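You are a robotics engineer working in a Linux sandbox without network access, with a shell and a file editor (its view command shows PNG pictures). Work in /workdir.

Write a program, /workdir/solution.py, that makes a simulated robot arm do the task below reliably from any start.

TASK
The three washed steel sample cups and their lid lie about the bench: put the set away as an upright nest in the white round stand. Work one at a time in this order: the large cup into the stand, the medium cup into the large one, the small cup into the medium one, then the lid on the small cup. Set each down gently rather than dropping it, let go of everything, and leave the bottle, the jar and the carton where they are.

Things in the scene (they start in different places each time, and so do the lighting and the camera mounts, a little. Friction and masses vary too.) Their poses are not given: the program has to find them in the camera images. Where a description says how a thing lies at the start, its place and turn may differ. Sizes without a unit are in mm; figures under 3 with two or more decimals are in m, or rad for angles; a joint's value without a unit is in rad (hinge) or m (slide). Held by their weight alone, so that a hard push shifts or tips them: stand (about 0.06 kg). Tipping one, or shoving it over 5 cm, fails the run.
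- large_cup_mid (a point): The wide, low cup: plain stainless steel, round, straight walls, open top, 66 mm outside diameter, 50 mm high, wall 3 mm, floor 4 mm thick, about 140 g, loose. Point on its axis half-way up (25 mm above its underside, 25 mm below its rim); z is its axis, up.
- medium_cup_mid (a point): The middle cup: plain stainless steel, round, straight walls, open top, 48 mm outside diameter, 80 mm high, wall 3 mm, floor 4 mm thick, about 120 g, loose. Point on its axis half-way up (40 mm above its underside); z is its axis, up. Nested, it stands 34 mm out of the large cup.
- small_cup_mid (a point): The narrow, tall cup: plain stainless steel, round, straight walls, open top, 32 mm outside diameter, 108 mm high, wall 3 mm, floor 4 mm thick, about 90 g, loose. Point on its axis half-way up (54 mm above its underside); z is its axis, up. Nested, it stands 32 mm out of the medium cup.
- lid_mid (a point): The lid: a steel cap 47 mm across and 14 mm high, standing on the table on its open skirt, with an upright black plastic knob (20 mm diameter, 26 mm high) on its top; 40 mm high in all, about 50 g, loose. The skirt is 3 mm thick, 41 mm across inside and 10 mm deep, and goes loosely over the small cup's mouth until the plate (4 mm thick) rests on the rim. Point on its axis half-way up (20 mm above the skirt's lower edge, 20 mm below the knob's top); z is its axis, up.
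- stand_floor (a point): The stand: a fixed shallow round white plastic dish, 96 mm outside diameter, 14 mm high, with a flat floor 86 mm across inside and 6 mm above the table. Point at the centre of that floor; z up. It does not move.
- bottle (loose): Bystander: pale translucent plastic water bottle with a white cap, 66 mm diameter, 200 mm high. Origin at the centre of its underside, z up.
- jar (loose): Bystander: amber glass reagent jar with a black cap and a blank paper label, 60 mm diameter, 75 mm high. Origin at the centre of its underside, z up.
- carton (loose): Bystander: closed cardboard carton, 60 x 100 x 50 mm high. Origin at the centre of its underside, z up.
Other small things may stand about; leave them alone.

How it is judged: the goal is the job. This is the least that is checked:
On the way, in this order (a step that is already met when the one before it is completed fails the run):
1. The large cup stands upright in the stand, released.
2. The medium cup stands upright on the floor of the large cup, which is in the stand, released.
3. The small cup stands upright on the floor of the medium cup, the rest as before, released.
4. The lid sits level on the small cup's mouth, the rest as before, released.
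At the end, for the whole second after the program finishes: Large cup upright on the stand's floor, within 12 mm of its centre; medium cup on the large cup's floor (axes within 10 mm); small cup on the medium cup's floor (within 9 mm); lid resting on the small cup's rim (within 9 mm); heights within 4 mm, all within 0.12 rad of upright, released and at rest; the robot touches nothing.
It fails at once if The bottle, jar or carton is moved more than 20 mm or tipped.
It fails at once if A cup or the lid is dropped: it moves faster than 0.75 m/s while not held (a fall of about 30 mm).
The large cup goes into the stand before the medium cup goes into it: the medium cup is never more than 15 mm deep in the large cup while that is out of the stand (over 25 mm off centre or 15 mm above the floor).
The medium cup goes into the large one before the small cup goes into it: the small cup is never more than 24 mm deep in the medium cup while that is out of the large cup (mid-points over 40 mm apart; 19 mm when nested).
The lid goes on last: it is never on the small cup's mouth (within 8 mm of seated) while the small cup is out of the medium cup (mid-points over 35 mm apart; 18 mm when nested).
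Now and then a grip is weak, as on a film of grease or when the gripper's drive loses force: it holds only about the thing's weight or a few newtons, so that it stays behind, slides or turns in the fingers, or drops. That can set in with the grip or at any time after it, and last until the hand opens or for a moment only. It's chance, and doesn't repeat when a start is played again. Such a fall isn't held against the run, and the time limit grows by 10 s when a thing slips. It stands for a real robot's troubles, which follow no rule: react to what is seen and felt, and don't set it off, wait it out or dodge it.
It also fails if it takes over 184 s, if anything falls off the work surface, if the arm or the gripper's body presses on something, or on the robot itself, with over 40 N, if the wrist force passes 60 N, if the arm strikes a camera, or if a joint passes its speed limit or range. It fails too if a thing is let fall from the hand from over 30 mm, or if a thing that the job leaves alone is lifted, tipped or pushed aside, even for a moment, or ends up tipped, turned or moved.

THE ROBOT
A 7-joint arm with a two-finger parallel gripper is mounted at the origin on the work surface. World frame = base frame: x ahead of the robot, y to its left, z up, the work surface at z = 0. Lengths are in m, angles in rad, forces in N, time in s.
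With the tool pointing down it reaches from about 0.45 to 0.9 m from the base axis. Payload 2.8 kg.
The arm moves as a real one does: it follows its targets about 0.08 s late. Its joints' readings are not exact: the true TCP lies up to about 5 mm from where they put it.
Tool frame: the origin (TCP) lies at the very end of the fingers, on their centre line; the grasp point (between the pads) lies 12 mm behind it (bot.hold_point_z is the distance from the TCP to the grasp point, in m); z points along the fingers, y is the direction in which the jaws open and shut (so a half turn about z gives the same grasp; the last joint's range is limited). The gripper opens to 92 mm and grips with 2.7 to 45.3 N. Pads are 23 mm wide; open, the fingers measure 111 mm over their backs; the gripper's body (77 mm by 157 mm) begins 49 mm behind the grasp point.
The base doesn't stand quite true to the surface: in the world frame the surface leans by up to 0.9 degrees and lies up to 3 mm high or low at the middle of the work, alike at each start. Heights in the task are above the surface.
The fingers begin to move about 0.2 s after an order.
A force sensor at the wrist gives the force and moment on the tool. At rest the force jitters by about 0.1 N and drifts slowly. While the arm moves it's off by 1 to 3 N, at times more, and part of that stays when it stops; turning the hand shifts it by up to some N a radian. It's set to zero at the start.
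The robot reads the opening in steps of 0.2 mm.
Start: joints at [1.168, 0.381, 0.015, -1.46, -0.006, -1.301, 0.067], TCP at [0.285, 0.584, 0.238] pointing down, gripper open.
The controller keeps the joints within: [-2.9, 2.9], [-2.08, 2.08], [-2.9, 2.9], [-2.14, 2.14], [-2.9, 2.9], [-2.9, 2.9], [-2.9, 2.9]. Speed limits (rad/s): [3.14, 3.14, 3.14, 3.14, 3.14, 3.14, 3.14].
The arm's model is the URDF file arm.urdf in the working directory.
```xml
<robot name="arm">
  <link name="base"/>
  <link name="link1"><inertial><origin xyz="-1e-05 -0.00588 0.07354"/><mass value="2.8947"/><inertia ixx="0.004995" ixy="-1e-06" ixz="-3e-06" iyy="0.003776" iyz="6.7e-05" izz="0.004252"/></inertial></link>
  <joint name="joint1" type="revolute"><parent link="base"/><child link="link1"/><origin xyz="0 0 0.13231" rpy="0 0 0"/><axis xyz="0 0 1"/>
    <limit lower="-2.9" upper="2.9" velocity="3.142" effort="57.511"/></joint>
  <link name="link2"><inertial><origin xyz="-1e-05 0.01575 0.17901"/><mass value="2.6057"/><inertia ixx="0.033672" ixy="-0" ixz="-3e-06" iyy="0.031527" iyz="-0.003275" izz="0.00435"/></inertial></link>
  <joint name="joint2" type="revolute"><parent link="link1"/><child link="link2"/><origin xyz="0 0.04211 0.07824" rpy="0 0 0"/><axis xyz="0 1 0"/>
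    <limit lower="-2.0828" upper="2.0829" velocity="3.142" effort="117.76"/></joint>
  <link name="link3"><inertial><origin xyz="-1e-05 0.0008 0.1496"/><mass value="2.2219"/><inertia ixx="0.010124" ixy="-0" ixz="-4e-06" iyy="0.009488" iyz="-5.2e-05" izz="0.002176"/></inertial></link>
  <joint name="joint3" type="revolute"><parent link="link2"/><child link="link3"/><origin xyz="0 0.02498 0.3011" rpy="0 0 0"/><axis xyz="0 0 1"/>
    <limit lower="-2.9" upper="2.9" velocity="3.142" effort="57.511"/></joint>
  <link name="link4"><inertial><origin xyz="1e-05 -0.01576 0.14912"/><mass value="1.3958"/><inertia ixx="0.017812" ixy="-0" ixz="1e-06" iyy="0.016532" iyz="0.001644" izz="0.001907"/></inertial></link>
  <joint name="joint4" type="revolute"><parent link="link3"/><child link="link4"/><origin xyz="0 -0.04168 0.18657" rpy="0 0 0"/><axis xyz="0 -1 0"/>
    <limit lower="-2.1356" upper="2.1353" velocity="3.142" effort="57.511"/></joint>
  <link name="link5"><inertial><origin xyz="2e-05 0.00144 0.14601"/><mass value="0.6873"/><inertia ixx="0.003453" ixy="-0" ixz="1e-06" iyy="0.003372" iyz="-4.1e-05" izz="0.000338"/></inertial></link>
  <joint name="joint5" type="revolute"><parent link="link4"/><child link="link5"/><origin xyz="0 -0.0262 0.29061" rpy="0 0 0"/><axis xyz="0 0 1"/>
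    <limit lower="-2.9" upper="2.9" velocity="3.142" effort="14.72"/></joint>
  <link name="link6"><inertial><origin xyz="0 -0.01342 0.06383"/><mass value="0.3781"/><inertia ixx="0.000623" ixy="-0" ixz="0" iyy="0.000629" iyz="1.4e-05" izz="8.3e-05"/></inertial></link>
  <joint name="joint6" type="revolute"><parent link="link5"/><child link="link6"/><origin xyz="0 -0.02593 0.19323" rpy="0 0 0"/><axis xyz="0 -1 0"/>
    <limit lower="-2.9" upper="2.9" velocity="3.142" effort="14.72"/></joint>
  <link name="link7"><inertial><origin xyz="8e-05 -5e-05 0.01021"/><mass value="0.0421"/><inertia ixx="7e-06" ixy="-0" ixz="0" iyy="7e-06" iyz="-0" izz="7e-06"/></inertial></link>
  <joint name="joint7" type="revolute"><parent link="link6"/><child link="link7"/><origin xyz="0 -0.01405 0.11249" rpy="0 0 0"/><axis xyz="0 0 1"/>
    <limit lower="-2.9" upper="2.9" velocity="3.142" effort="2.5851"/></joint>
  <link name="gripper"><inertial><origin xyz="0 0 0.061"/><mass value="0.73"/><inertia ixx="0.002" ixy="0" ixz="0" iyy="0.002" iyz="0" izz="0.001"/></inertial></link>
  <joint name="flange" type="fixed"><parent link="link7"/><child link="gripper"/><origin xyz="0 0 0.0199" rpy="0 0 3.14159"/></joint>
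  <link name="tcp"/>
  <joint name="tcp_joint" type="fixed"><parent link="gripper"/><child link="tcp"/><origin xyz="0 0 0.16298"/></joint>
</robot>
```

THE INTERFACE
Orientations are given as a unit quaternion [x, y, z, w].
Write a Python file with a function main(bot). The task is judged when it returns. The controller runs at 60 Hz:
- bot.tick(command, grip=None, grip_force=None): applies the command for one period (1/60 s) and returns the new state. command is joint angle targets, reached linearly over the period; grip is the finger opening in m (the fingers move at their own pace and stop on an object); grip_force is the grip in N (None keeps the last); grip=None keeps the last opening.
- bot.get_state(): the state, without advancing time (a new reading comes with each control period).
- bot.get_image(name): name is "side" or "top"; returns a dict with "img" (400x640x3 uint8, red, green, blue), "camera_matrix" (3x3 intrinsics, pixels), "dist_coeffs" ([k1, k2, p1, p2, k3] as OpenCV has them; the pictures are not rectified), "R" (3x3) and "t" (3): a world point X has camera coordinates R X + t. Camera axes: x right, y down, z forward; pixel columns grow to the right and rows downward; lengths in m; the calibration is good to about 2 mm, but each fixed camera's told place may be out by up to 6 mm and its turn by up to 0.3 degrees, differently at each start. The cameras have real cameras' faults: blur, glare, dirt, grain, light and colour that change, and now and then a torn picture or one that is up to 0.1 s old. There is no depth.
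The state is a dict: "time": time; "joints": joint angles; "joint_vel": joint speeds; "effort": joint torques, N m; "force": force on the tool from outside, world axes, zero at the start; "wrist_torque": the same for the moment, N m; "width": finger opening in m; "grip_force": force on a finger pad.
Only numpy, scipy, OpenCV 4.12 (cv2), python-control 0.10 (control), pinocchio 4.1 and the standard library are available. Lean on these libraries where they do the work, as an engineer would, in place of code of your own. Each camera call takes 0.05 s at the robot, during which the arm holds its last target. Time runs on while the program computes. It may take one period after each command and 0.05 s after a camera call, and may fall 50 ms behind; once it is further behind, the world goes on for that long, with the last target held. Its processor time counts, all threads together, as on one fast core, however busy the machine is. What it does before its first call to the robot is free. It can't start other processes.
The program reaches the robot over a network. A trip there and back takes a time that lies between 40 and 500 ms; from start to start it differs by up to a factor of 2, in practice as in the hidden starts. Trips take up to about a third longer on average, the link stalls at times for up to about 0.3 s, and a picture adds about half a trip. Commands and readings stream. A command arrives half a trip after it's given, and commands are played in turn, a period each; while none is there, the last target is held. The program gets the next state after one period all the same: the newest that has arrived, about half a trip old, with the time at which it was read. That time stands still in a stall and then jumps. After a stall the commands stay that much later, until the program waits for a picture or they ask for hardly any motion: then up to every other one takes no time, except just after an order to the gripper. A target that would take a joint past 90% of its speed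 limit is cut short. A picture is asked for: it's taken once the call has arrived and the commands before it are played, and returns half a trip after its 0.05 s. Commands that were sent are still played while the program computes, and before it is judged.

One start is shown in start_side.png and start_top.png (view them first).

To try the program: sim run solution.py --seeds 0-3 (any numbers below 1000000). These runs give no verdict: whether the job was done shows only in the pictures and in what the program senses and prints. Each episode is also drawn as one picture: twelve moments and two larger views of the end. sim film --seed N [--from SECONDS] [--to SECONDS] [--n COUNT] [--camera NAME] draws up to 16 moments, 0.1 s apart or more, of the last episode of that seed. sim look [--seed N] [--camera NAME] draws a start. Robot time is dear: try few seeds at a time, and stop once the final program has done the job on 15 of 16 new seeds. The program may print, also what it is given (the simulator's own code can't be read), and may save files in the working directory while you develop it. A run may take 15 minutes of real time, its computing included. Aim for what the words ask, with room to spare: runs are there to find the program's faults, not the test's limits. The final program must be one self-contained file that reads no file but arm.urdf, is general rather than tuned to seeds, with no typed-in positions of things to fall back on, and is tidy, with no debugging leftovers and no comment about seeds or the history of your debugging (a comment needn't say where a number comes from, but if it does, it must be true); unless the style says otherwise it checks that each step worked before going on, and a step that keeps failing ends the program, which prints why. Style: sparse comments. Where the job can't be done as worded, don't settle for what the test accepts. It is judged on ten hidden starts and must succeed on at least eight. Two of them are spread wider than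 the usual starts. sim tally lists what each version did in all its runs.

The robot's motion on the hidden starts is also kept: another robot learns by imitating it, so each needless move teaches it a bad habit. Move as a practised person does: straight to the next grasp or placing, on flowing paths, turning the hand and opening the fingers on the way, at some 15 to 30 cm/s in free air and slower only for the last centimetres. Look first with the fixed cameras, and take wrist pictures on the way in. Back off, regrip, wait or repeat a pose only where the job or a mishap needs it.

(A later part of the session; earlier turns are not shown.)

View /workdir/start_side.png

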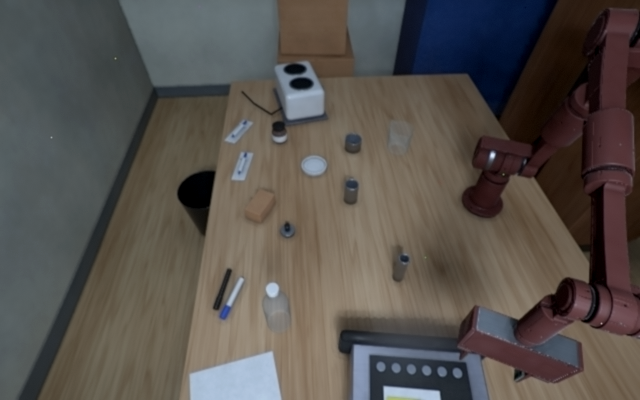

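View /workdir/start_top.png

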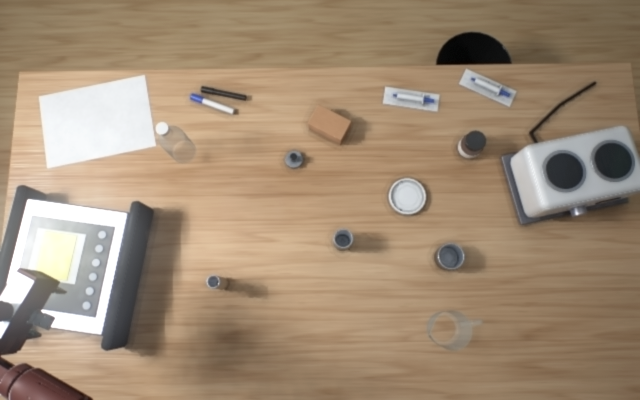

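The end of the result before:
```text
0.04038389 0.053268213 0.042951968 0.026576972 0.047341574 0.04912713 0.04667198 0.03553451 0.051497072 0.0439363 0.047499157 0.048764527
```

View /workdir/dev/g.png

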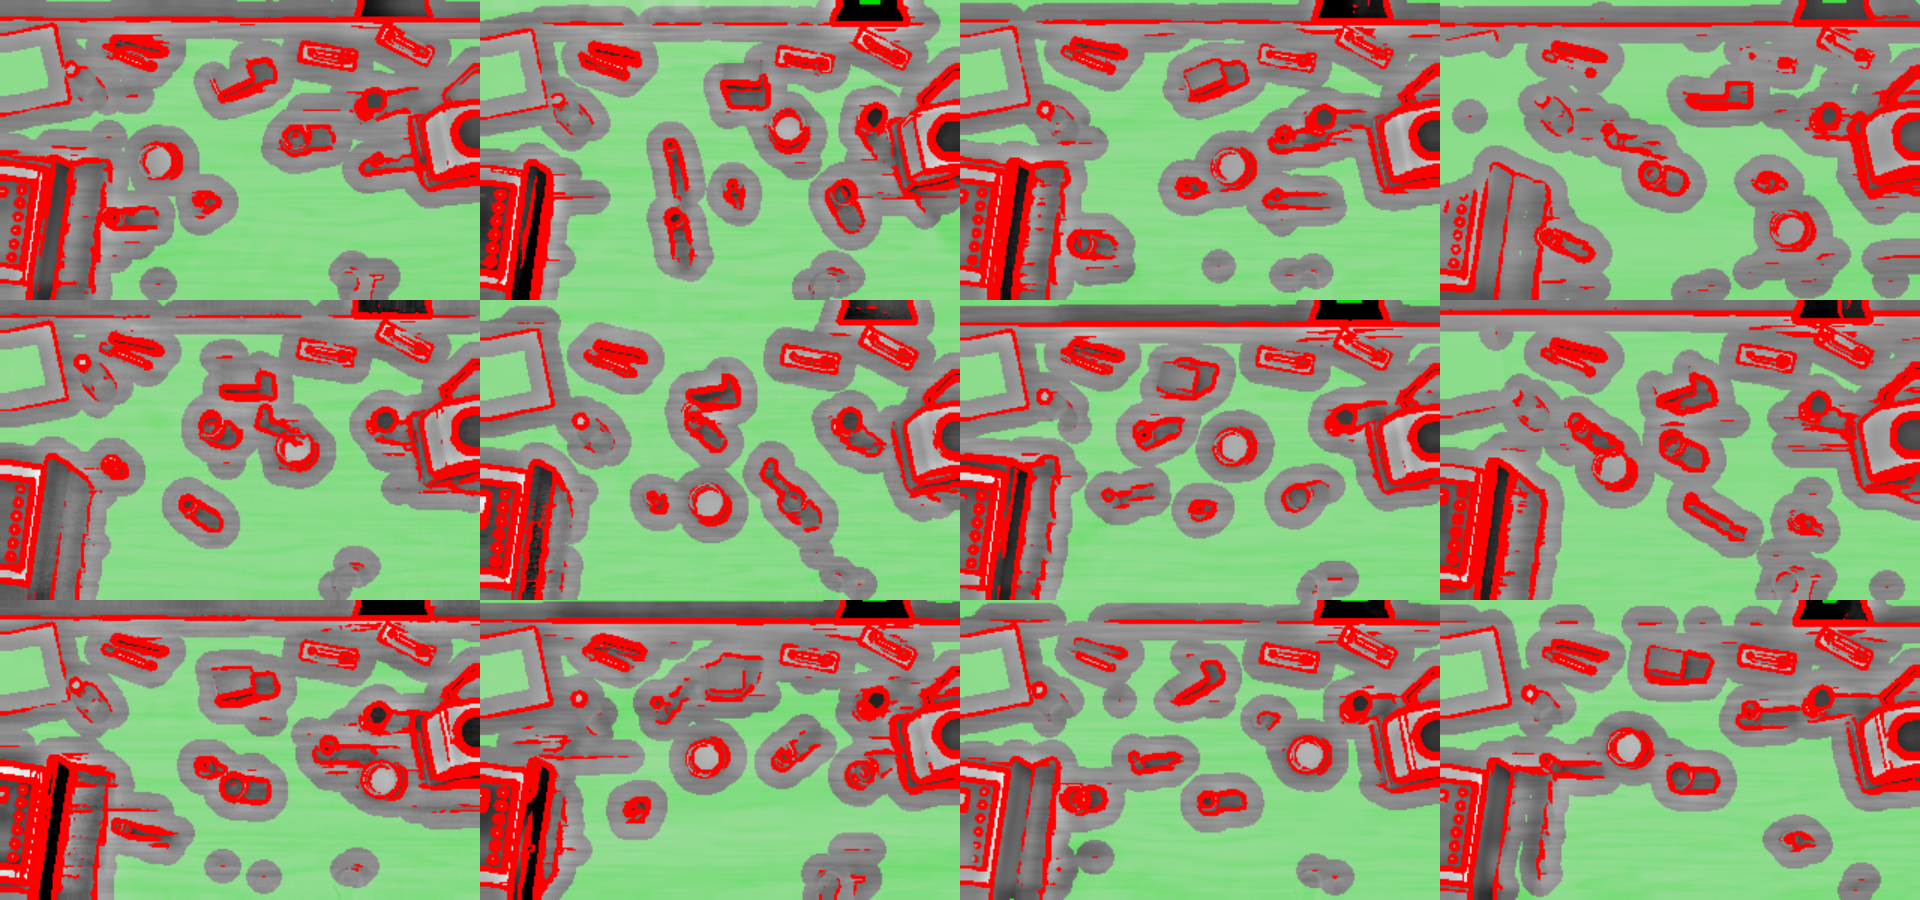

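```bash
cd /workdir; python - <<'E'
s=open('solution.py').read()
def rep(a,b):
    global s
    assert s.count(a)==1,(s.count(a),a); s=s.replace(a,b)
def between(a,b,new):
    global s
    i=s.index(a); j=s.index(b,i) if b else len(s); s=s[:i]+new+s[j:]

between('GRIP_FORCE = 18.0','class Mishap','''SIDE_GRIP = {LARGE: 0.028, MEDIUM: 0.048, SMALL: 0.068, LID: 0.030}  # along the axis, when it lies
GRIP_FORCE, TIGHT_FORCE = 18.0, 40.0
MAX_OPENING = 0.092
SENSOR_TO_TCP = 0.163

FREE_SPEED, NEST_SPEED, ENTRY_SPEED, TOUCH_SPEED = 0.28, 0.08, 0.045, 0.012
ACCELERATION, JOINT_SPEED = 0.8, 1.7
LIFT, RISE = 0.035, 0.05  # straight lift, then the rise of the arch: together they clear the carton
ATTEMPTS = 5


''')
between('def pointing_down','def solve_ik','''def orientation(yaw, pitch=0.0):
    """Tool pointing down with its x axis at the bearing yaw, then pitched about the jaw axis."""
    (c, s), (cp, sp) = ((np.cos(a), np.sin(a)) for a in (yaw, pitch))
    return np.array([[c * cp, s, c * sp], [s * cp, -c, s * sp], [sp, 0, -cp]])


def bearing(point):
    return np.arctan2(point[1], point[0])


def near_angle(angle, reference, period=2 * np.pi):
    return reference + (angle - reference + period / 2) % period - period / 2


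def swivel_for(point, rotation):
    """Joint 3 angle that keeps the elbow off its limit when the wrist is close to the shoulder."""
    wrist = point - 0.295 * rotation[:, 2]
    return -np.clip(14.5 * (0.496 - np.linalg.norm(wrist - 0.2105 * UP)), 0, 1.5)


''')
rep('''    raise Failure(f"the arm cannot reach {point.round(3)}")
''','''    raise Failure(f"the arm cannot reach {point.round(3)}")


def in_range(q):
    return np.all(np.abs(q) < MODEL.upperPositionLimit - 0.01)
''')
between('HAND = [[box','HAND_MARK','''HAND_BODY = [box((-0.0205, 0.0205), (-0.077, 0.077), (-0.083, -0.162))]
HAND_PLATE = [box((-0.0205, 0.0205), (-0.072, 0.072), (-0.162,))]
HAND_ENDS = [[box((-0.0205, 0.0205), (y,), (-0.083, -0.162))] for y in (-0.077, 0.077)]
''')
rep("(-0.075, 0.075), (-0.080, 0)","(-0.056, 0.056), (-0.080, 0)")
rep('''def arm_shape(q):''','''def lying_pose(name, axis):
    """Position and rotation of a toppled thing whose middle is above the origin."""
    across = np.cross(UP, axis) / np.hypot(*axis[:2])
    rotation = np.c_[np.cross(across, axis), across, axis]
    lowest = min((layer[0] @ rotation[2]).min() for layer in SHAPE[name])
    return np.r_[-axis[:2] * SIZE[name].height / 2, -lowest], rotation


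def lying_shape(name, axis, place, eye):
    """Shape and tint of a toppled thing. A cup's last layer is the end that faces the eye."""
    r, h, wall, _ = SIZE[name]
    top_shows = axis @ (eye - place) > 0
    if name == LID:
        skirt, plate, knob = SHAPE[LID]
        shape = [skirt, plate, knob] if top_shows else [knob, skirt, [ring(r - wall, 0)]]
        tint = [(-0.2, 0.45), (-0.3, 0.1), (-0.55, 0.2)] if top_shows else [(-0.55, 0.2), (-0.2, 0.45), (-0.45, 0.1)]
    else:
        end = h * top_shows
        shape = [[ring(r, 0, h)], [ring(0.5 * r, 0, h)], [ring(r, end)], [ring(r - wall, end)]]
        tint = [(-0.42, 0.2), (-0.1, 0.6), (-0.3, 0.2), (-0.45, 0.1)]
    position, rotation = lying_pose(name, axis)
    return placed(shape, place + position, rotation), tint


def arm_shape(q):''')
rep('''Match = namedtuple("Match", "shift quality spread")''','''Match = namedtuple("Match", "shift quality spread colours", defaults=(None, None))
Option = namedtuple("Option", "score place axis", defaults=(None,))''')
rep("return Match(shift, quality[best], None)","return Match(shift, quality[best])")
rep("inverse * np.mean(weight * squares))","inverse * np.mean(weight * squares), colours)")
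rep('''    """One picture, with colours taken relative to the bench's."""

    def __init__(self, camera, shot):
        self.camera, self.img = camera, shot["img"]''','''    """One picture, the joint readings that go with it, and colours relative to the bench's."""

    def __init__(self, camera, shot, joints):
        self.camera, self.img, self.joints = camera, shot["img"], joints''')
rep('''    def template(self''','''    def mask(self, shape, margin=4):
        return cv2.dilate(self.paint(shape, np.zeros(2), self.size), np.ones((2 * margin + 1,) * 2)) > 0

    def template(self''')
between('class Survey:','# ---------------------------------------------------------------- estimation','''class Survey:
    """Search of the whole bench in one picture from each camera.

    Given pictures of the bench without the set, it only considers what is new in them.
    """

    def __init__(self, views, hidden=(), empty=None):
        self.views, self.hidden = views, hidden
        self.features = self.news = [view.features() for view in views]
        self.ambient = [cv2.blur(f[..., 0], (41, 41)) + 0.1 for f in self.features]
        if empty:
            self.news = [(f - e) * ~view.mask(hidden, 2)[..., None] for view, f, e in zip(views, self.features, empty)]

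    def cues(self, lightness, z):
        return [view.rectified((f[..., 1] + lightness * f[..., 0]) / ambient, z)
                for view, f, ambient in zip(self.views, self.news, self.ambient)]

    @staticmethod
    def peaks(score, count, farthest):
        score = score * ((GRID_RADIUS > 0.33) & (GRID_RADIUS < farthest) & (np.abs(GRID[..., 1]) < 0.55))
        cells = np.argwhere((score == cv2.dilate(score, np.ones((9, 9)))) & (score > 0))
        return [tuple(cell) for cell in cells[np.argsort(-score[tuple(cells.T)])[:count]]]

    def rate(self, middle, shape_in, reach, behind=()):
        """How well a shape fits near a point in both views, and where."""
        qualities, places = [], []
        for view in self.views:
            shape, tint = shape_in(view)
            if match := view.match(shape, reach, tint, behind, self.hidden, refine=False):
                qualities.append(match.quality)
                places.append(view.on_plane(view.project(middle)[0] + match.shift, middle[2])[:2])
        if not places:
            return Option(0.0, middle[:2])
        disagreement = max(0, np.linalg.norm(places[0] - places[-1]) - 0.015)
        return Option(np.mean(qualities) - 10 * disagreement - 0.1 * (len(places) == 1), np.mean(places, axis=0))

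    def standing(self, name):
        """Likely places for a thing upright on the bench, best first."""
        radius, z = FACE[name]
        half = int(radius / CELL) + 4
        distance = np.hypot(*np.mgrid[-half:half + 1, -half:half + 1]) * CELL
        inside, around = distance < radius - 0.002, np.uint8(np.abs(distance - radius - 0.011) < CELL / 2)
        score = 0
        for cue in self.cues({STAND: 1, BOTTLE: 1, JAR: -1}.get(name, -0.3), z):
            surround = cv2.filter2D(cue, -1, around / around.sum()) + cv2.dilate(cv2.blur(cue, (3, 3)), around)
            contrast = cv2.filter2D(cue, -1, inside / inside.sum()) - surround / 2
            score += np.sqrt(cv2.dilate(contrast, np.ones((3, 3))).clip(0))
        options = []
        for cell in self.peaks(cv2.GaussianBlur(score, (0, 0), 1), 12 if name in (SMALL, LID) else 6,
                               0.9 if name in NEST else 0.97):
            shape = placed(SHAPE[name], np.r_[GRID[cell], 0])
            options.append(self.rate(np.r_[GRID[cell], SIZE[name].height / 2], lambda _: (shape, TINT[name]), 4))
        return sorted(options, key=lambda option: -option.score)

    def lying(self, name):
        """Likely places and axes for a toppled thing, best first."""
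        radius = SIZE[name].radius
        score = cv2.GaussianBlur(sum(self.cues(-0.3, radius)), (0, 0), 2)

        def rate(place, heading, droop, reach):
            axis = np.array([np.cos(heading) * np.cos(droop), np.sin(heading) * np.cos(droop), -np.sin(droop)])
            shape_in = lambda view: lying_shape(name, axis, np.r_[place, 0], view.eye)
            return self.rate(np.r_[place, radius], shape_in, reach)._replace(axis=axis), heading, droop

        options = []
        for cell in self.peaks(score, 3, 0.9):
            blobs = ndimage.label(score > score[cell] / 2)[0]
            place = GRID[(blobs == blobs[cell]) & (np.linalg.norm(GRID - GRID[cell], axis=2) < 0.11)].mean(0)
            poses = itertools.product(np.radians(np.arange(0, 360, 30)), (0, 0.48)) if name == LID else (
                (heading, 0) for heading in np.radians(np.arange(0, 180, 15)))
            best, heading, droop = max((rate(place, *pose, 5) for pose in poses), key=lambda r: r[0].score)
            turns = np.radians(np.arange(-9, 10, 3)) * (2 if name == LID else 1)
            options.append(max((rate(best.place, heading + turn, droop, 4)[0] for turn in turns), key=lambda o: o.score))
        return sorted(options, key=lambda option: -option.score)

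    def assign(self):
        """The best set of places, one for each thing, in which no two overlap."""
        choices = []
        for name in SIZE:
            options = self.standing(name)[:3]
            choices.append([o for o in options if o.score > options[0].score - 0.15] + [Option(0.3, None)])

        def apart(pair):
            (a, p), (b, q) = pair
            return p.place is None or q.place is None or (
                np.linalg.norm(p.place - q.place) > 0.8 * (SIZE[a].radius + SIZE[b].radius))

        ranked = sorted(itertools.product(*choices), key=lambda combination: -sum(o.score for o in combination))
        best = next(c for c in ranked if all(map(apart, itertools.combinations(zip(SIZE, c), 2))))
        return {name: option.place for name, option in zip(SIZE, best) if option.place is not None}

    def without(self, shape):
        """The pictures with a shape painted over in the bench's colour."""
        return [np.where(view.mask(shape)[..., None], np.float32([1, 0, 0]), f) for view, f in zip(self.views, self.features)]

    def clutter(self, known):
        """Columns (x, y, radius, top) that enclose whatever else both cameras see standing."""
        masks = []
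        for view, f, ambient in zip(self.views, self.features, self.ambient):
            foreign = (f[..., 1] > 0.45 * f[..., 0]) | (f[..., 0] < 0.25 * ambient)
            masks.append(cv2.morphologyEx(np.uint8(foreign & ~view.mask(known)), cv2.MORPH_OPEN, np.ones((5, 5))))
        top = np.zeros(GRID.shape[:2])
        for z in (0.05, 0.08, 0.11, 0.14):
            top[np.all([view.rectified(mask, z) for view, mask in zip(self.views, masks)], axis=0)] = z + 0.02
        edge = (top > ndimage.minimum_filter(top, 7))[::3, ::3]
        return np.c_[GRID[::3, ::3][edge], np.full(edge.sum(), 0.008), top[::3, ::3][edge]]

    def marks(self, known):
        """Columns of the carton's height on every other edge seen from above."""
        view = self.views[0]
        edges = ndimage.gaussian_gradient_magnitude(view.rectified(self.features[0][..., 0] / self.ambient[0], 0.02), 1)
        marked = edges > max(0.022, 3.5 * np.median(edges[50:140, 80:240]))
        marked &= (view.rectified(np.uint8(view.mask(known)), 0.02) == 0) & (np.abs(GRID[..., 1]) < 0.5)
        points = GRID[::4, ::4][ndimage.maximum_filter(marked, 4)[::4, ::4]]
        return np.c_[points, np.full(len(points), 0.005), np.full(len(points), 0.05)]


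''')
between('    def shape(self, name):','# ---------------------------------------------------------------- motion','''    def relocate(self, name, place, sigma, on=None):
        self.assign(name, lambda x: np.r_[place, 0], [sigma, sigma, 0])
        if on:
            self.rest_on(name, on)
        else:
            self.rest_on_bench(name)

    def rest_on(self, name, support):
        self.assign(name, lambda x: np.r_[self.part(name, x)[:2], self.part(support, x)[2] + SEAT[name]], [0, 0, 0.0003])

    def shape(self, *names):
        return [layer for name in names for layer in placed(SHAPE[name], self.part(name), self.upright())]

    def nested_shape(self, name, support, place):
        """What shows of a thing seated in its support."""
        shape = list(SHAPE[name])
        if name != LID:
            shape[0] = [ring(SIZE[name].radius, SIZE[support].height - SEAT[name], SIZE[name].height)]
        return placed(shape, place, self.upright())

    def robot_shape(self, q):
        pose = self.hand(q)
        return arm_shape(q + self.part("joints")) + placed([HAND_BODY] + BRACKET + FINGERS, pose.translation, pose.rotation)

    def match(self, view, shape, point, reach, tint=None, behind=(), hidden=(), least_seen=0.8):
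        """View.match, allowing for the camera's known error near a point."""
        slide = view.on_plane(self.pixel(view, point), point[2]) - point
        return view.match(placed(shape, slide), reach, tint, placed(behind, slide), placed(hidden, slide), least_seen)

    def sight(self, view, shape, mark, blur, least_quality, reach, **context):
        """Use a shape's match as a sighting of the point mark(x). None if it is out of sight."""
        point = mark(self.x)
        match = self.match(view, shape, point, reach, **context)
        if match is None:
            return None
        return bool(match.quality > least_quality) and self.observe(
            lambda x: self.pixel(view, mark(x), x), self.pixel(view, point) + match.shift,
            blur ** 2 * np.eye(2) + 9 * match.spread)

    def see_hand(self, view, reach):
        pose = self.hand(view.joints)
        eye = pose.actInv(view.eye)
        shape = placed([HAND_BODY, HAND_ENDS[int(eye[1] > 0)], HAND_PLATE], pose.translation, pose.rotation)
        hidden = arm_shape(view.joints + self.part("joints"))
        if eye[0] < 0.1:
            hidden += placed(BRACKET, pose.translation, pose.rotation)
        return self.sight(view, shape, lambda x: self.hand(view.joints, x).act(HAND_MARK), 0.45, 0.45, reach,
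                          hidden=hidden, least_seen=0.12)

    def see_thing(self, view, name, reach, least_quality, inside=()):
        shape = self.nested_shape(name, inside[-1], self.part(name)) if inside else self.shape(name)
        blur = 0.3 if view.camera == "top" else 0.6 if name == STAND or inside else 0.4
        return self.sight(view, shape, lambda x: self.axis_point(name, 0.8 * FACE[name][1], x), blur, least_quality,
                          reach, tint=TINT[name], behind=self.shape(*inside), hidden=self.robot_shape(view.joints))

    def see_lying(self, view, name, axis):
        shape, tint = lying_shape(name, axis, self.part(name), view.eye)
        return self.sight(view, shape, lambda x: self.axis_point(name, SIZE[name].radius, x),
                          0.4 if view.camera == "top" else 0.8, 0.2, 5, tint=tint, hidden=self.robot_shape(view.joints))

    def mouth_axis(self, views, name, axis):
        """A lying cup's axis turned towards its mouth, or None if neither end shows well."""
        place = self.part(name)
        facing = [axis @ (view.eye - place) / np.linalg.norm(view.eye - place) for view in views]
        best = np.argmax(np.abs(facing))
        if abs(facing[best]) < 0.38:
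            return None
        shape, tint = lying_shape(name, axis, place, views[best].eye)
        match = self.match(views[best], shape, place, 2, tint, hidden=self.robot_shape(views[best].joints), least_seen=0.95)
        if match is None:
            return None
        darkness = -match.colours[-1, 0] / match.colours[0, 0]
        return axis * np.sign(facing[best]) * (1 if darkness > 0.52 else -1)


''')
between('def clearances(','def timed(','''# A pose is (x, y, z, yaw, pitch) of the tool.

Load = namedtuple("Load", "name radius hang")
# Parts of the hand: centre and half size along the tool's x, half size along y, distance behind the TCP.
HAND_PARTS = [(0, 0.022, 0.079, 0.061), (0, 0.022, 0.079, 0.11), (0, 0.022, 0.079, 0.16), (-0.03, 0.03, 0.03, 0.061),
              (0, 0.035, 0.035, 0.21), (0, 0.05, 0.11, 0.27)]


def clearances(poses, obstacles, opening, load=None):
    """Gap between the hand with its load and each obstacle column, for each pose."""
    x, y, z, yaw, pitch = np.atleast_2d(poses).T[..., None]
    dx, dy, radius, above = obstacles[:, 0] - x, obstacles[:, 1] - y, obstacles[:, 2], z - obstacles[:, 3]
    along, across = np.cos(yaw) * dx + np.sin(yaw) * dy, np.abs(np.sin(yaw) * dx - np.cos(yaw) * dy)
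    cos, sin = np.cos(pitch), np.sin(pitch)
    gap = np.maximum(np.hypot(dx, dy) - radius - load.radius, above - load.hang - 0.01) if load else np.inf
    for centre, half_x, half_y, back in [(0, 0.013, opening / 2 + 0.010, 0), *HAND_PARTS]:
        beside = np.hypot((np.abs(along - centre * cos + back * sin) - half_x).clip(0), (across - half_y).clip(0))
        gap = np.minimum(gap, np.maximum(beside - radius, above + back * cos + centre * sin - half_x * np.abs(sin)))
    return gap


def arch(a, b, rise_a, rise_b):
    """Poses on a curve that leaves a upwards and reaches b downwards, and the progress across."""
    length = max(np.linalg.norm((b - a)[:2]), 1e-6)
    bend = min(0.08 / length, 0.35)
    za, zb = a[2] + rise_a, b[2] + rise_b
    control = [(0, a[2]), (0, za), (bend, max(za, za + (zb - za) * bend)),
               (1 - bend, max(zb, zb + (za - zb) * bend)), (1, zb), (1, b[2])]
    s, z = BSpline([0, 0, 0, 0, 0.33, 0.67, 1, 1, 1, 1], control, 3)(np.linspace(0, 1, 81)).T
    line = a[:2] + np.outer(s, (b - a)[:2])
    radius = np.linalg.norm(line, axis=1)
    swing = np.clip((0.53 - radius.min()) / 0.045, 0, 1)  # swing round the base when passing close to it
    line *= (1 + swing * ((radius[0] + s * (radius[-1] - radius[0])) / radius - 1))[:, None]
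    return np.c_[line, z, a[3:] + np.outer(s * s * (3 - 2 * s), (b - a)[3:])], s


def clear_arch(a, b, rises, obstacles, opening, load):
    """The lowest arch that keeps its distance from every obstacle."""
    obstacles = obstacles[clearances(arch(a, b, 0, 0)[0][::4] * [1, 1, 0, 1, 1], obstacles, opening, load).min(0) < 0.06]
    wanted = np.minimum(clearances([a, b], obstacles, opening, load).min(0) - 0.003, 0.02)
    for extra in sorted(itertools.product(0.025 * np.arange(12), repeat=2), key=lambda e: sum(e) + max(e) / 2):
        poses, progress = arch(a, b, *np.add(rises, extra))
        if np.all(clearances(poses[::2], obstacles, opening, load) >= wanted):
            return poses, progress
    raise Failure("there is no clear path")


''')
between('def straight(',None,'''def straight(a, b):
    return np.linspace(a, b, int(np.linalg.norm((b - a)[:3]) / 0.002) + 2)


def at_height(pose, z):
    return np.r_[pose[:2], z, pose[3:]]


class Arm:
    """Streams joint targets and keeps the recent readings."""

    def __init__(self, bot):
        self.bot = bot
        self.state = bot.get_state()
        self.q = self.joints
        self.opening, self.order = MAX_OPENING, {}
        self.wrench, self.pad_force = deque(maxlen=60), deque(maxlen=3)

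    @property
    def joints(self):
        return np.array(self.state["joints"])

    def grip(self, opening, force=GRIP_FORCE):
        self.opening = min(opening, MAX_OPENING)
        self.order = {"grip": self.opening, "grip_force": force}

    def step(self, q):
        self.q = q
        self.state = self.bot.tick(q, **self.order)
        self.order = {}
        self.wrench.append(np.r_[self.state["force"], self.state["wrist_torque"]])
        self.pad_force.append(self.state["grip_force"])

    def hold(self, seconds, until=lambda: False):
        """Keep still for a time of the robot's, or until a condition holds."""
        end = self.state["time"] + seconds
        while True:
            self.step(self.q)
            if until() or self.state["time"] >= end:
                return

    def settle(self):
        lag = lambda: np.linalg.norm(tool_pose(self.q).translation - tool_pose(self.joints).translation)
        self.hold(0.8, lambda: lag() < 0.0025 and np.abs(self.state["joint_vel"]).max() < 0.012)

    def brake(self, velocity):
        for share in np.linspace(1, 0, 9)[1:]:
            self.step(self.q + velocity * share)

    def steady_wrench(self):
        self.hold(0.45)
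        return np.mean(list(self.wrench)[-8:], axis=0)

    def pushed_up(self):
        fz = np.array(self.wrench)[:, 2]
        return np.min(fz[-3:]) - np.median(fz)

    def grip_is_weak(self):
        return max(self.pad_force) < 0.8 * GRIP_FORCE

    def look(self):
        views = []
        for camera in CAMERAS:
            shot = self.bot.get_image(camera)
            self.state = self.bot.get_state()
            views.append(View(camera, shot, self.joints))
        return views


# ---------------------------------------------------------------- the job

class Job:
    def __init__(self, bot):
        self.arm = Arm(bot)
        self.load = None
        self.nested = [STAND]
        self.toppled = {}  # name: (axis, whether it is known to point to the top)
        self.blocked_yaws = []
        self.calibrated = False

        for _ in range(ATTEMPTS):
            survey = Survey(self.arm.look())
            places = survey.assign()
            missing = [name for name in NEST if name not in places]
            if not missing:
                break
        else:
            raise Failure("cannot find the " + ", ".join(missing))
        self.world = world = World(places)
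        for name, view in itertools.product(NEST, survey.views):
            world.see_thing(view, name, 5, 0.25)

        others = [name for name in places if name not in NEST]
        movable = world.shape(*NEST) + world.robot_shape(self.arm.joints)
        known = movable + [layer for name in others for layer in placed(SHAPE[name], np.r_[places[name], 0])]
        self.bystanders = [[*places[name], SIZE[name].radius + 0.005, SIZE[name].height] for name in others]
        self.clutter, self.marks, self.empty = survey.clutter(known), survey.marks(known), survey.without(movable)
        self.homes = {name: places[name] for name in NEST[1:]}

    # -- planning

    @property
    def target(self):
        """The pose last commanded."""
        hand = self.world.hand(self.arm.q)
        point, R = hand.translation, hand.rotation
        return np.r_[point, near_angle(np.arctan2(R[0, 1], -R[1, 1]), bearing(point)), np.arcsin(R[2, 0])]

    @property
    def position(self):
        return self.world.hand(self.arm.joints).translation

    def columns(self, without=()):
        """The recognised things as columns (x, y, radius, top)."""
        columns = list(self.bystanders)
        for name in NEST:
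            if name in without or (self.load and name == self.load.name):
                continue
            (x, y, z), (radius, height, _, _) = self.world.part(name), SIZE[name]
            if name in self.toppled:
                columns += [[*([x, y] + k * height * self.toppled[name][0][:2]), radius, z + 2 * radius]
                            for k in (-0.45, -0.15, 0.15, 0.45)]
            else:
                columns.append([x, y, radius, z + height])
        return np.reshape(columns, (-1, 4))

    def room(self, poses, opening, without=(), doubtful=(), load=None):
        obstacles = np.vstack([self.columns(without), *doubtful])
        return clearances(poses, obstacles, opening, load).min(1, initial=1.0)

    def upright_pose(self, point, opening, without):
        """Tool down at a point, with the jaws in a roomy direction that needs little turning."""
        now = self.target[3]
        yaws = near_angle(now + np.radians(np.arange(-180, 180, 6)), bearing(point))
        yaws = yaws[np.abs(yaws - bearing(point)) < 2.2]
        poses = np.c_[np.tile(point, (len(yaws), 1)), yaws, 0 * yaws]
        cost = 0.1 * np.abs(yaws - now) + 0.25 * (yaws - 0.15 - 0.6 * bearing(point)) ** 2
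        room = self.room(poses, opening, without)
        cost += 100 * (0.022 - room).clip(0) + 500 * (0.008 - room).clip(0)
        cost += 20 * (0.015 - clearances(poses, self.clutter, opening).min(1, initial=1.0)).clip(0)
        cost += sum(2 * np.cos(yaws - yaw) ** 4 for yaw in self.blocked_yaws)
        return poses[np.argmin(cost)]

    def reachable(self, pose):
        """Whether the arm gets to a pose, and above it, with the wrist well bent."""
        q, swivel = self.arm.q, swivel_for(pose[:3], orientation(*pose[3:]))
        start = self.target
        try:
            for between in [*np.linspace(start, at_height(pose, pose[2] + 0.1), 6)[1:], pose]:
                q = solve_ik(between[:3], orientation(*between[3:]), swivel, q)
                if q[5] > -0.3 or np.abs(q[[4, 6]]).max() > 2.7:
                    return False
        except Failure:
            return False
        return in_range(q)

    def bare_spots(self, name):
        """Places within easy reach where there is room to set a thing down, nearest first."""
        spots = GRID[::4, ::4][(GRID_RADIUS[::4, ::4] > 0.47) & (GRID_RADIUS[::4, ::4] < 0.72)]
        spots = spots[np.abs(spots[:, 1]) < 0.3]
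        gap = lambda points, columns: (cdist(points, columns[:, :2]) - columns[:, 2]).min(1, initial=1.0) - SIZE[name].radius
        spots = np.vstack([self.homes[name], spots[gap(spots, np.vstack([self.marks, self.clutter])) > 0.02]])
        spots = spots[gap(spots, self.columns([name])) > 0.025]
        spots = spots[np.argsort(np.linalg.norm(spots - self.target[:2], axis=1))]
        if not len(spots):
            raise Failure(f"there is no room to set the {name} down")
        return np.c_[spots, [self.world.bench_height(spot) for spot in spots]]

    def targets_along(self, poses, progress, caps):
        keep = np.r_[True, np.abs(np.diff(poses, axis=0)).max(1) > 1e-6]
        if keep.sum() < 2:
            return self.arm.q[None]
        offsets = self.world.part("joints")
        q = self.arm.q + offsets
        swivels = q[2] + (swivel_for(poses[-1, :3], orientation(*poses[-1, 3:])) - q[2]) * progress
        joints = []
        for pose, swivel in zip(poses[keep], swivels[keep]):
            q = solve_ik(pose[:3], orientation(*pose[3:]), swivel, q)
            joints.append(q - offsets)
        joints = np.array(joints)
        joints += np.outer(np.linspace(1, 0, len(joints)), self.arm.q - joints[0])
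        if not in_range(joints):
            raise Failure(f"the joints' ranges do not allow going to {poses[-1, :3].round(3)}")
        return timed(poses[keep, :3], joints, caps[keep])

    def route(self, goal, exit_z, entry_z, opening, speed_at=lambda z: FREE_SPEED):
        """Straight up to exit_z, over in an arch, and straight down from entry_z to the goal."""
        start = self.target
        if np.linalg.norm((goal - start)[:2]) < 0.012 and np.abs(goal - start)[3:].max() < 0.05 and start[2] > goal[2]:
            return self.descent(goal, speed_at)
        a, b = at_height(start, max(start[2], exit_z)), at_height(goal, max(goal[2], entry_z))
        rises = [RISE * (a[2] > start[2]), RISE * (b[2] > goal[2] or b[2] < a[2])]
        curve, progress = clear_arch(a, b, rises, np.vstack([self.columns(), self.clutter]), opening, self.load)
        up, down = straight(start, a), straight(b, goal)
        poses = np.vstack([up, curve, down])
        caps = np.r_[np.minimum(FREE_SPEED, 0.08 + 5 * (up[:, 2] - start[2])), np.full(len(curve), FREE_SPEED),
                     [speed_at(z) for z in down[:, 2]]]
        return self.targets_along(poses, np.pad(progress, (len(up), len(down)), mode="edge"), caps)

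    def descent(self, goal, speed_at):
        """A vertical move that makes any sideways correction in its first third."""
        poses = straight(self.target, goal)
        ease = np.linspace(0, 3, len(poses)).clip(0, 1)
        poses[:, :2] = poses[0, :2] + np.outer(ease * (2 - ease), (goal - poses[0])[:2])
        return self.targets_along(poses, np.zeros(len(poses)), np.array([speed_at(z) for z in poses[:, 2]]))

    # -- moving

    def follow(self, targets, limit=lambda z: np.inf, watch=lambda velocity: None):
        """Play joint targets. Returns the height at which an upward force over limit(z) stopped it."""
        arm = self.arm
        for q in targets:
            velocity = q - arm.q
            arm.step(q)
            if self.load and arm.state["width"] < GRIP_WIDTH[self.load.name] - 0.008:
                name, self.load = self.load.name, None
                arm.brake(velocity)
                raise Mishap(f"the {name} slipped out of the fingers", self.position)
            watch(velocity)
            if arm.pushed_up() > limit(self.position[2]):
                return self.position[2]
        return None

    def ease_off(self, z):
        """Take back a target that has run on past a contact."""
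        pose, offsets = at_height(self.target, z), self.world.part("joints")
        q = solve_ik(pose[:3], orientation(*pose[3:]), self.arm.q[2] + offsets[2], self.arm.q + offsets) - offsets
        for between in np.linspace(self.arm.q, q, 7)[1:]:
            self.arm.step(between)

    def withdraw(self):
        """Up and a little away from the side camera, so that it sees what is under the hand."""
        start = self.target
        goal = np.r_[start[0], start[1] - 0.05, max(start[2] + 0.09, 0.15), start[3], 0]
        goal[:2] *= max(1, 0.47 / np.hypot(*goal[:2]))
        while self.room(goal, self.arm.opening, doubtful=[self.clutter])[0] < 0.02:
            goal[2] += 0.02
        self.follow(self.route(goal, start[2] + LIFT, 0, self.arm.opening))
        self.arm.settle()

    def reach(self, pose, top, opening):
        """Bring the open fingers down round a thing whose top is at the given height."""
        arm = self.arm
        exit_z = max(self.target[2] + LIFT, 0.05) if self.target[2] < 0.14 else 0

        def set_fingers(_):
            if arm.opening != opening and self.target[2] > min(exit_z, 0.13):
                arm.grip(opening)

        targets = self.route(pose, exit_z, max(top + 0.008, LIFT), max(opening, arm.opening),
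                             lambda z: min(FREE_SPEED, 0.07 + 4 * max(0, z - top - 0.005)))
        if (touch := self.follow(targets, lambda z: 6.0 if z < top + 0.03 else 10.0, set_fingers)) is not None:
            self.ease_off(touch + 0.003)
            self.blocked_yaws.append(pose[3])
            raise Mishap("the hand met something on its way in")

    def close_on(self, load, opening, meanwhile=lambda: None):
        arm, width = self.arm, GRIP_WIDTH[load.name]
        arm.hold(0.05)
        for _ in range(ATTEMPTS):
            arm.grip(0)
            arm.settle()
            meanwhile()
            arm.hold(1.0, lambda: arm.state["width"] < width + 0.003)
            arm.hold(0.25, lambda: min(arm.pad_force) > 0.9 * GRIP_FORCE)
            if abs(arm.state["width"] - width) > 0.004:
                raise Mishap(f"the fingers closed to {arm.state['width'] * 1000:.0f} mm, not on the {load.name}")
            if not arm.grip_is_weak():
                self.load = load
                return
            print(f"The grip on the {load.name} is weak: gripping again.")
            self.open_to(opening)
        raise Failure(f"the gripper does not hold the {load.name} firmly")

    def open_to(self, opening, meanwhile=lambda: None):
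        arm = self.arm
        self.load = None
        arm.grip(opening)
        arm.hold(0.1)
        meanwhile()
        arm.hold(1.0, lambda: arm.state["width"] > arm.opening - 0.008)

    def lower(self, goal, exit_z, rim_z, watch=lambda velocity: None):
        """Carry the load to a pose, slowly from rim_z down. Returns the height of contact, if felt."""
        def speed_at(z):
            return min(FREE_SPEED if z > rim_z else NEST_SPEED, ENTRY_SPEED + 6 * max(0, abs(z - rim_z) - 0.004),
                       TOUCH_SPEED + 6 * max(0, z - goal[2] - 0.003))

        limit = lambda z: 2.5 if z < goal[2] + 0.005 else 4.0 if z < rim_z + 0.03 else 10.0
        targets = self.route(at_height(goal, goal[2] - 0.006), exit_z, max(rim_z + 0.016, self.load.hang + LIFT),
                             GRIP_WIDTH[self.load.name], speed_at)
        return self.follow(np.vstack([targets, np.tile(targets[-1], (18, 1))]), limit, watch)

    def set_on_bench(self, goal, exit_z):
        name = self.load.name
        touch = self.lower(goal, exit_z, goal[2] + 0.02)
        if touch is not None:
            self.ease_off(touch + 0.0005)
            if touch > goal[2] + 0.028:
                raise Failure(f"something is in the way of setting the {name} down")
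        self.open_to(GRIP_WIDTH[name] + 0.025)

    # -- the steps

    def pick(self, name):
        world, arm = self.world, self.arm
        opening = min(GRIP_WIDTH[name] + 0.028, MAX_OPENING)
        pose = self.upright_pose(world.axis_point(name, GRIP_HEIGHT[name]), opening, NEST[:NEST.index(name) + 1])
        top = world.axis_point(name, SIZE[name].height)[2]
        if not self.calibrated:
            self.follow(self.route(at_height(pose, top + 0.025), 0, 0, opening))
            arm.settle()
            for view in arm.look():
                world.see_hand(view, 7)
            self.calibrated = True
            pose[:3] = world.axis_point(name, GRIP_HEIGHT[name])
        self.reach(pose, top, opening)

        def check():
            views = arm.look()
            for view in views:
                world.see_hand(view, 4)
            if self.is_seated(views, self.nested[-1]) is False and len(self.nested) > 1:
                raise Mishap(f"the {self.nested.pop()} is not in its place")

        self.close_on(Load(name, SIZE[name].radius, GRIP_HEIGHT[name]), opening, check)
        q = arm.joints
        world.assign("held", lambda x: world.hand(q, x).actInv(world.part(name, x)) * [1, 0, 1], [0.0005] * 3)

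    def place(self, name):
        world, arm = self.world, self.arm
        support = SUPPORT[name]
        depth = SIZE[support].height - SEAT[name]
        seat = np.r_[world.axis_point(support, SEAT[name] + depth / 2)[:2], world.part(support)[2] + SEAT[name]]
        goal = self.upright_pose(seat + UP * GRIP_HEIGHT[name], GRIP_WIDTH[name] + 0.02, self.nested)
        goal[:3] = seat - orientation(goal[3]) @ world.part("held")

        def watch_grip(velocity):
            if arm.grip_is_weak() and arm.order == {} and not weakened:
                weakened.append(True)
                arm.grip(0, TIGHT_FORCE)
                if np.linalg.norm((self.target - goal)[:2]) > 0.07:
                    arm.brake(velocity)
                    raise Mishap(f"the grip on the {name} went weak")

        weakened, sigma = [], 0.001
        for _ in range(4):
            touch = self.lower(goal, self.target[2] + LIFT, goal[2] + depth, watch_grip)
            early = 0 if touch is None else touch - goal[2]
            if early < (0.005 if name == LID else 0.024):
                break
            print(f"The {name} stopped {early * 1000:.0f} mm short: feeling for the opening.")
            goal[:2] += self.way_off_rim(name, touch)
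            sigma = 0.004
        else:
            raise Mishap(f"the {name} does not go into its place")
        if touch is not None:
            self.ease_off(touch + 0.0005)

        def note_place():
            q = arm.joints
            for view in arm.look():
                world.see_hand(view, 4)
            world.assign(name, lambda x: world.hand(q, x).act(world.part("held", x)), [sigma, sigma, 0])
            world.rest_on(name, support)

        self.open_to(GRIP_WIDTH[name] + 0.02, note_place)
        if touch is None or abs(early) > 0.005 or weakened or name == LID:
            self.withdraw()
            seated = self.is_seated(arm.look(), name)
            if seated is False or (seated is None and touch is None):
                raise Mishap(f"the {name} is not in its place")
        self.nested.append(name)

    def way_off_rim(self, name, touch):
        """Lift off a rim. Returns the sideways step that the point of contact calls for."""
        self.ease_off(touch - 0.002)
        pressed = self.arm.steady_wrench()
        self.follow(self.descent(at_height(self.target, touch + 0.008), lambda z: NEST_SPEED))
        force, moment = np.split(pressed - self.arm.steady_wrench(), 2)
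        if force[2] < 1.5:
            return np.zeros(2)
        held = orientation(self.target[3]) @ self.world.part("held")
        lever = held[2] - SENSOR_TO_TCP
        contact = np.array([lever * force[0] - moment[1], lever * force[1] + moment[0]]) / force[2] - held[:2]
        return (0.0045 if name == LID else -0.005) * contact / np.linalg.norm(contact)

    def is_seated(self, views, name):
        """Whether the pictures show a thing in its place in the nest. None if it is hidden."""
        world, below = self.world, NEST[:NEST.index(name)]
        seen = [world.see_thing(view, name, 3, 0.3, below) for view in views]
        if True not in seen and False in seen:
            world.assign(name, lambda x: world.part(name, x), [0.006, 0.006, 0])
            seen = [world.see_thing(view, name, 5, 0.3, below) for view in views]
        if True not in seen or not below:
            return None if False not in seen else True in seen
        off_centre = np.linalg.norm((world.part(name) - world.axis_point(below[-1], SEAT[name]))[:2])
        return bool(off_centre < (0.012 if name == LARGE else 0.009))

    # -- mishaps

    def recover(self, lost_at):
        """Free the hand and find out how the thing in turn now stands."""
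        world, arm = self.world, self.arm
        name = NEST[len(self.nested)]
        support = SUPPORT[name]
        if self.load:
            spot = self.bare_spots(name)[0]
            goal = self.upright_pose(spot + UP * GRIP_HEIGHT[name], GRIP_WIDTH[name] + 0.025, [name])
            if np.linalg.norm((goal - self.target)[:2]) < 0.012:
                goal[3] = self.target[3]
            world.relocate(name, spot[:2], 0.006)
            self.set_on_bench(goal, max(self.target[2] + 0.005, goal[2] + LIFT))
            lost_at = self.position
        else:
            self.open_to(MAX_OPENING if lost_at is None else GRIP_WIDTH[name] + 0.028)
        self.withdraw()

        if lost_at is not None and name not in self.toppled:
            if np.linalg.norm(lost_at - world.axis_point(name, SIZE[name].height)) < 0.06 and self.is_standing(arm.look(), name):
                return
        where = world.part(name) if lost_at is None else lost_at
        for swing in (-0.6, 0.6):
            direction = np.clip(bearing(where) + swing, -1.3, 1.2)
            self.follow(self.route(np.array([0.5 * np.cos(direction), 0.5 * np.sin(direction), 0.26, direction, 0]),
                                   0, 0, arm.opening))
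            arm.settle()
            views = arm.look()
            later = NEST[len(self.nested) + 1:]
            moved = [other for other in later if other in self.toppled or self.is_standing(views, other) is False]
            found = self.search(views, name, moved)
            for other in moved:
                self.search(views, other, [name] * (not found) + moved)
            if found:
                if name not in self.nested:
                    self.is_seated(views, support)
                return
        raise Failure(f"cannot find the {name}")

    def is_standing(self, views, name):
        """Whether the pictures show a thing upright about where it was. None if it is hidden."""
        world = self.world
        world.assign(name, lambda x: world.part(name, x), [0.005, 0.005, 0])
        seen = [world.see_thing(view, name, 5, 0.45) for view in views]
        return True if True in seen else False if False in seen else None

    def search(self, views, name, unknown):
        """Look for a thing standing on the bench, lying on it, or in the nest."""
        world = self.world
        robot = world.robot_shape(views[0].joints)
        standing = [other for other in NEST if other != name and other not in unknown and other not in self.toppled]
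        survey = Survey(views, robot + world.shape(*standing), self.empty)
        options = survey.standing(name)[:1] + survey.lying(name)[:1]
        support, in_nest = SUPPORT[name], None
        if support == self.nested[-1]:
            seat = world.axis_point(support, SEAT[name])
            shape = world.nested_shape(name, support, seat)
            in_nest = Survey(views, robot).rate(seat + UP * FACE[name][1], lambda _: (shape, TINT[name]), 6,
                                                world.shape(*self.nested))
            options.append(in_nest)
        best = max(options, key=lambda option: option.score, default=None)
        if best is None or best.score < 0.35:
            return False

        self.toppled.pop(name, None)
        world.relocate(name, best.place, 0.012, support if best is in_nest else None)
        if best is in_nest:
            if self.is_seated(views, name) and name != LID:  # a lid that fell may sit askew: it is set on again
                self.nested.append(name)
        elif best.axis is None:
            self.is_standing(views, name)
        else:
            for view in views:
                world.see_lying(view, name, best.axis)
            axis = best.axis if name == LID else world.mouth_axis(views, name, best.axis)
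            self.toppled[name] = (best.axis, False) if axis is None else (axis, True)
        return True

    def stand_up(self, name):
        """Stand a toppled thing up by a slanted grip and a quarter turn about the jaws.

        If its ends cannot be told apart, or the hand has no room, it is first laid down
        on a bare spot with one end to the side camera.
        """
        world = self.world
        axis, sure = self.toppled[name]
        radius, height = SIZE[name][:2]
        opening = min(GRIP_WIDTH[name] + 0.03, MAX_OPENING)
        underside = world.part(name) + lying_pose(name, axis)[0]
        doubtful = [self.marks, self.clutter]
        load = Load(name, height / 2 + 0.02, radius)

        def pinch(point, yaw, pitch):
            return np.r_[point + 0.006 * orientation(yaw, pitch)[:, 2], near_angle(yaw, bearing(point)), pitch]

        def first_good(poses, least_room, carried=None):
            poses = np.array(poses)
            roomy = np.minimum(self.room(poses, opening, [name], [self.clutter], carried),
                               clearances(poses, self.marks, -0.02).min(1, initial=1.0)) > least_room
            return next((pose for pose in poses[roomy][:40] if self.reachable(pose)), None)

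        point = underside + SIDE_GRIP[name] * axis
        grasp = goal = None
        if sure:
            grasp = first_good([pinch(point, bearing(side * axis), -side * slant)
                                for slant in np.radians([45, 30]) for side in (1, -1)], 0.005)
        if grasp is not None:
            pitch = grasp[4] - np.sign(grasp[4]) * np.pi / 2
            goal = first_good([pinch(spot + UP * SIDE_GRIP[name], grasp[3] + turn, pitch) for spot in self.bare_spots(name)[:80:4]
                               for turn in (0, 0.5, -0.5, 1.0, -1.0)], 0.015, Load(name, radius + 0.01, height))
        upright = goal is not None
        if not upright:
            point = point if name == LID else underside + height / 2 * axis
            grasp = pinch(point, near_angle(bearing(axis), bearing(point), np.pi), 0)
            spots = self.bare_spots(name) + UP * (point[2] - world.part(name)[2])
            spots = spots[(spots[:, 0] > 0.5) & (spots[:, 1] < 0.1)]
            yaw = near_angle(np.pi / 2, grasp[3], np.pi)
            room = np.min([self.room([pinch(spot, yaw, slant) for spot in spots], opening, [name], doubtful)
                           for slant in (-0.8, 0.8)], axis=0)
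            goal = pinch(spots[np.argmax(room.clip(max=0.03))], yaw, 0)

        self.reach(grasp, world.part(name)[2] + 2 * radius, opening)
        self.close_on(load, opening)
        self.set_on_bench(goal, max(grasp[2], goal[2]) + LIFT)
        world.relocate(name, goal[:2], 0.008)
        if upright:
            del self.toppled[name]
        else:
            self.toppled[name] = (np.array([0.0, 1.0, 0.0]), False)
        self.recover(self.position)

    def run(self):
        attempts = Counter()
        mishap = None
        while len(self.nested) < len(NEST):
            name = NEST[len(self.nested)]
            attempts[name] += 1
            if attempts[name] > 3 * ATTEMPTS:
                raise Failure(f"the {name} could not be put away")
            try:
                if mishap:
                    lost_at, mishap = mishap.where, None
                    self.recover(lost_at)
                elif name in self.toppled:
                    print(f"The {name} lies on its side.")
                    self.stand_up(name)
                else:
                    self.pick(name)
                    self.place(name)
            except Mishap as error:
                print(f"Mishap: {error}.")
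                mishap = error


def main(bot):
    try:
        Job(bot).run()
        print("The set is put away.")
    except Failure as failure:
        print(f"Stopped: {failure}.")
''')
rep('''    """A step went wrong and may be tried again."""
''','''    """A step went wrong and may be tried again. If a thing was lost, `where` is the hand's place then."""

    def __init__(self, message, where=None):
        super().__init__(message)
        self.where = where
''')
rep("from collections import deque","from collections import Counter, deque")
rep("from scipy.optimize import approx_fprime\n","from scipy.optimize import approx_fprime\nfrom scipy.spatial.distance import cdist\n")
open('solution.py','w').write(s)
E
cat > dev/tl.py <<'E'
import sys,pickle,time; sys.path.insert(0,'/workdir')
from solution import *
np.set_printoptions(precision=2,suppress=True,linewidth=200)
V=lambda pics,i:[View(n,d,s['joints']) for n,d,s in pics[i:i+2]]
for s in (4,17,23):
    log,pics,W=pickle.load(open(f'/workdir/dev/data/drop{s}.pkl','rb'))
    S0=Survey(V(pics,0)); W0=World(S0.assign()); empty=S0.without(W0.shape(*NEST)+W0.robot_shape(pics[0][2]['joints']))
    vs=V(pics,len(pics)-2); S=Survey(vs,W.robot_shape(vs[0].joints)+W.shape(STAND),empty)
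    for n in NEST[1:]:
        t=time.process_time(); a=S.standing(n); b=S.lying(n)
        print(s,n,[(round(float(o.score),2),o.place) for o in a[:2]],[(round(float(o.score),2),o.place,o.axis) for o in b[:2]],time.process_time()-t)
        if b[0].score>a[0].score:
            W.relocate(n,b[0].place,.012); print([W.see_lying(v,n,b[0].axis) for v in vs],W.mouth_axis(vs,n,b[0].axis))
            for v in vs:
                sh,ti=lying_shape(n,b[0].axis,W.part(n),v.eye); m=W.match(v,sh,W.part(n),2,ti); print(m.shift,m.quality,m.colours[[0,3,4,5,6],:2].ravel())
# nest present/absent scores
for r in (0,1):
    log,pics,ev=pickle.load(open(f'/workdir/dev/runs/r{r}.pkl','rb'))
    S0=Survey(V(pics,0)); W=World(S0.assign())
    for n in NEST:
        for v in S0.views: W.see_thing(v,n,5,.25)
    for n in NEST[1:]: W.relocate(n,W.part(STAND)[:2],.003,SUPPORT[n])
    for k,i in enumerate((4,8,12,16,20)):
        if i>=len(pics): break
        vs=V(pics,i); out=[]
        for j in (k,k+1):
            if 0<j<5:
                n=NEST[j]; out.append((n,j==k,[(lambda m:m and round(float(m.quality),2))(W.match(v,W.nested_shape(n,SUPPORT[n],W.part(n)),W.part(n),4,TINT[n],W.shape(*NEST[:j]),W.robot_shape(v.joints))) for v in vs]))
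        print(r,out)
E
python dev/tl.py
```

```text
4 large cup [(0.66, array([0.55, 0.01])), (0.33, array([0.67, 0.  ]))] [(0.48, array([ 0.55, -0.01]), array([-0.87,  0.5 , -0.  ])), (0.42, array([0.67, 0.01]), array([ 0.16,  0.99, -0.  ]))] 3.1645961359999992
4 medium cup [(0.45, array([ 0.45, -0.17])), (0.41, array([0.55, 0.02]))] [(0.69, array([ 0.67, -0.01]), array([ 0.05,  1.  , -0.  ])), (0.69, array([ 0.67, -0.01]), array([ 0.05,  1.  , -0.  ]))] 3.3658522590000004
[True, True] [ 0.05  1.   -0.  ]
[-0.07 -0.03] 0.7875653747703903 [ 0.81 -0.04 -0.33  0.28  0.08  1.02 -0.17 -1.59 -0.46  0.66]
[0.08 0.42] 0.6021500467137473 [ 0.86 -0.   -0.45 -0.   -0.18  0.79 -0.25 -0.01 -0.49  0.28]
4 small cup [(0.53, array([0.56, 0.29])), (0.24, array([0.55, 0.03]))] [(0.5, array([ 0.67, -0.01]), array([ 0.,  1., -0.])), (0.5, array([ 0.67, -0.01]), array([ 0.,  1., -0.]))] 4.722555976999999
4 lid [(0.62, array([ 0.46, -0.18])), (0.42, array([ 0.72, -0.36]))] [(0.43, array([ 0.68, -0.04]), array([ 0.98, -0.21, -0.  ])), (0.43, array([ 0.68, -0.04]), array([ 0.98, -0.21, -0.  ]))] 3.8046630310000005
17 large cup [(0.74, array([ 0.5 , -0.24])), (0.47, array([ 0.48, -0.01]))] [(0.52, array([ 0.5 , -0.24]), array([ 0.05,  1.  , -0.  ])), (0.41, array([0.71, 0.09]), array([ 0.97,  0.26, -0.  ]))] 3.23160352
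17 medium cup [(0.46, array([ 0.47, -0.02])), (0.41, array([ 0.5 , -0.22]))] [(0.72, array([0.71, 0.08]), array([ 0.99,  0.1 , -0.  ])), (0.42, array([ 0.5 , -0.25]), array([-0.26,  0.97, -0.  ]))] 3.597054686
[True, True] None
[-0.06  0.  ] 0.796589592326326 [ 0.73 -0.01 -0.17  0.29  0.1   0.83  0.03 -0.1  -0.19  0.11]
[ 0.26 -0.84] 0.6574844528580656 [ 0.79  0.05 -0.24  0.23  0.45  1.21  0.45 -1.57  0.03  0.5 ]
17 small cup [(0.62, array([0.51, 0.14])), (0.26, array([ 0.47, -0.01]))] [(0.43, array([0.72, 0.08]), array([ 1.  ,  0.05, -0.  ])), (0.22, array([0.24, 0.51]), array([-0.99,  0.16, -0.  ]))] 3.573500407000001
17 lid [(0.7, array([ 0.48, -0.02])), (0.45, array([0.52, 0.15]))] [(0.4, array([0.7, 0.1]), array([ 0.  ,  0.89, -0.46])), (0.34, array([ 0.49, -0.28]), array([ 0.09, -0.88, -0.46]))] 6.318630384999999
23 large cup [(0.65, array([0.52, 0.18])), (0.42, array([ 0.45, -0.03]))] [(0.54, array([0.52, 0.16]), array([-0.91,  0.41, -0.  ])), (0.35, array([ 0.62, -0.05]), array([ 0.,  1., -0.]))] 4.086988259000002
23 medium cup [(0.66, array([ 0.45, -0.02])), (0.44, array([ 0.66, -0.19]))] [(0.56, array([ 0.62, -0.05]), array([ 0.,  1., -0.])), (0.56, array([ 0.62, -0.05]), array([ 0.,  1., -0.]))] 4.084112790000006
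23 small cup [(0.34, array([0.7 , 0.33])), (0.32, array([0.51, 0.49]))] [(0.81, array([ 0.62, -0.06]), array([ 0.,  1., -0.])), (0.17, array([0.53, 0.16]), array([-0.78,  0.63, -0.  ]))] 4.734325437999999
[True, True] [-0. -1.  0.]
[ 0.14 -0.04] 0.8127827140873543 [ 0.82 -0.03 -0.3   0.27  0.2   1.13  1.23  0.04 -0.33  0.49]
[0.78 1.02] 0.8125923028758131 [ 0.89  0.02 -0.42  0.15 -0.16  0.64 -0.03  0.   -0.39 -0.07]
23 lid [(0.71, array([ 0.68, -0.2 ])), (0.43, array([ 0.46, -0.01]))] [(0.45, array([0.51, 0.15]), array([-0.18, -0.87, -0.46])), (0.43, array([ 0.63, -0.04]), array([ 0.99,  0.1 , -0.  ]))] 5.100600933999999
0 [('large cup', False, [0.42, 0.48])]
0 [('large cup', True, [0.34, 0.41]), ('medium cup', False, [0.45, 0.35])]
0 [('medium cup', True, [0.55, 0.55]), ('small cup', False, [0.57, 0.32])]
0 [('small cup', True, [0.58, 0.37]), ('lid', False, [0.4, 0.3])]
1 [('large cup', False, [0.41, 0.32])]
1 [('large cup', True, [0.42, 0.52]), ('medium cup', False, [0.44, 0.43])]
1 [('medium cup', True, [0.52, 0.49]), ('small cup', False, [0.49, 0.36])]
1 [('small cup', True, [0.51, 0.38]), ('lid', False, [0.52, 0.39])]
1 [('lid', True, [None, 0.48])]
```

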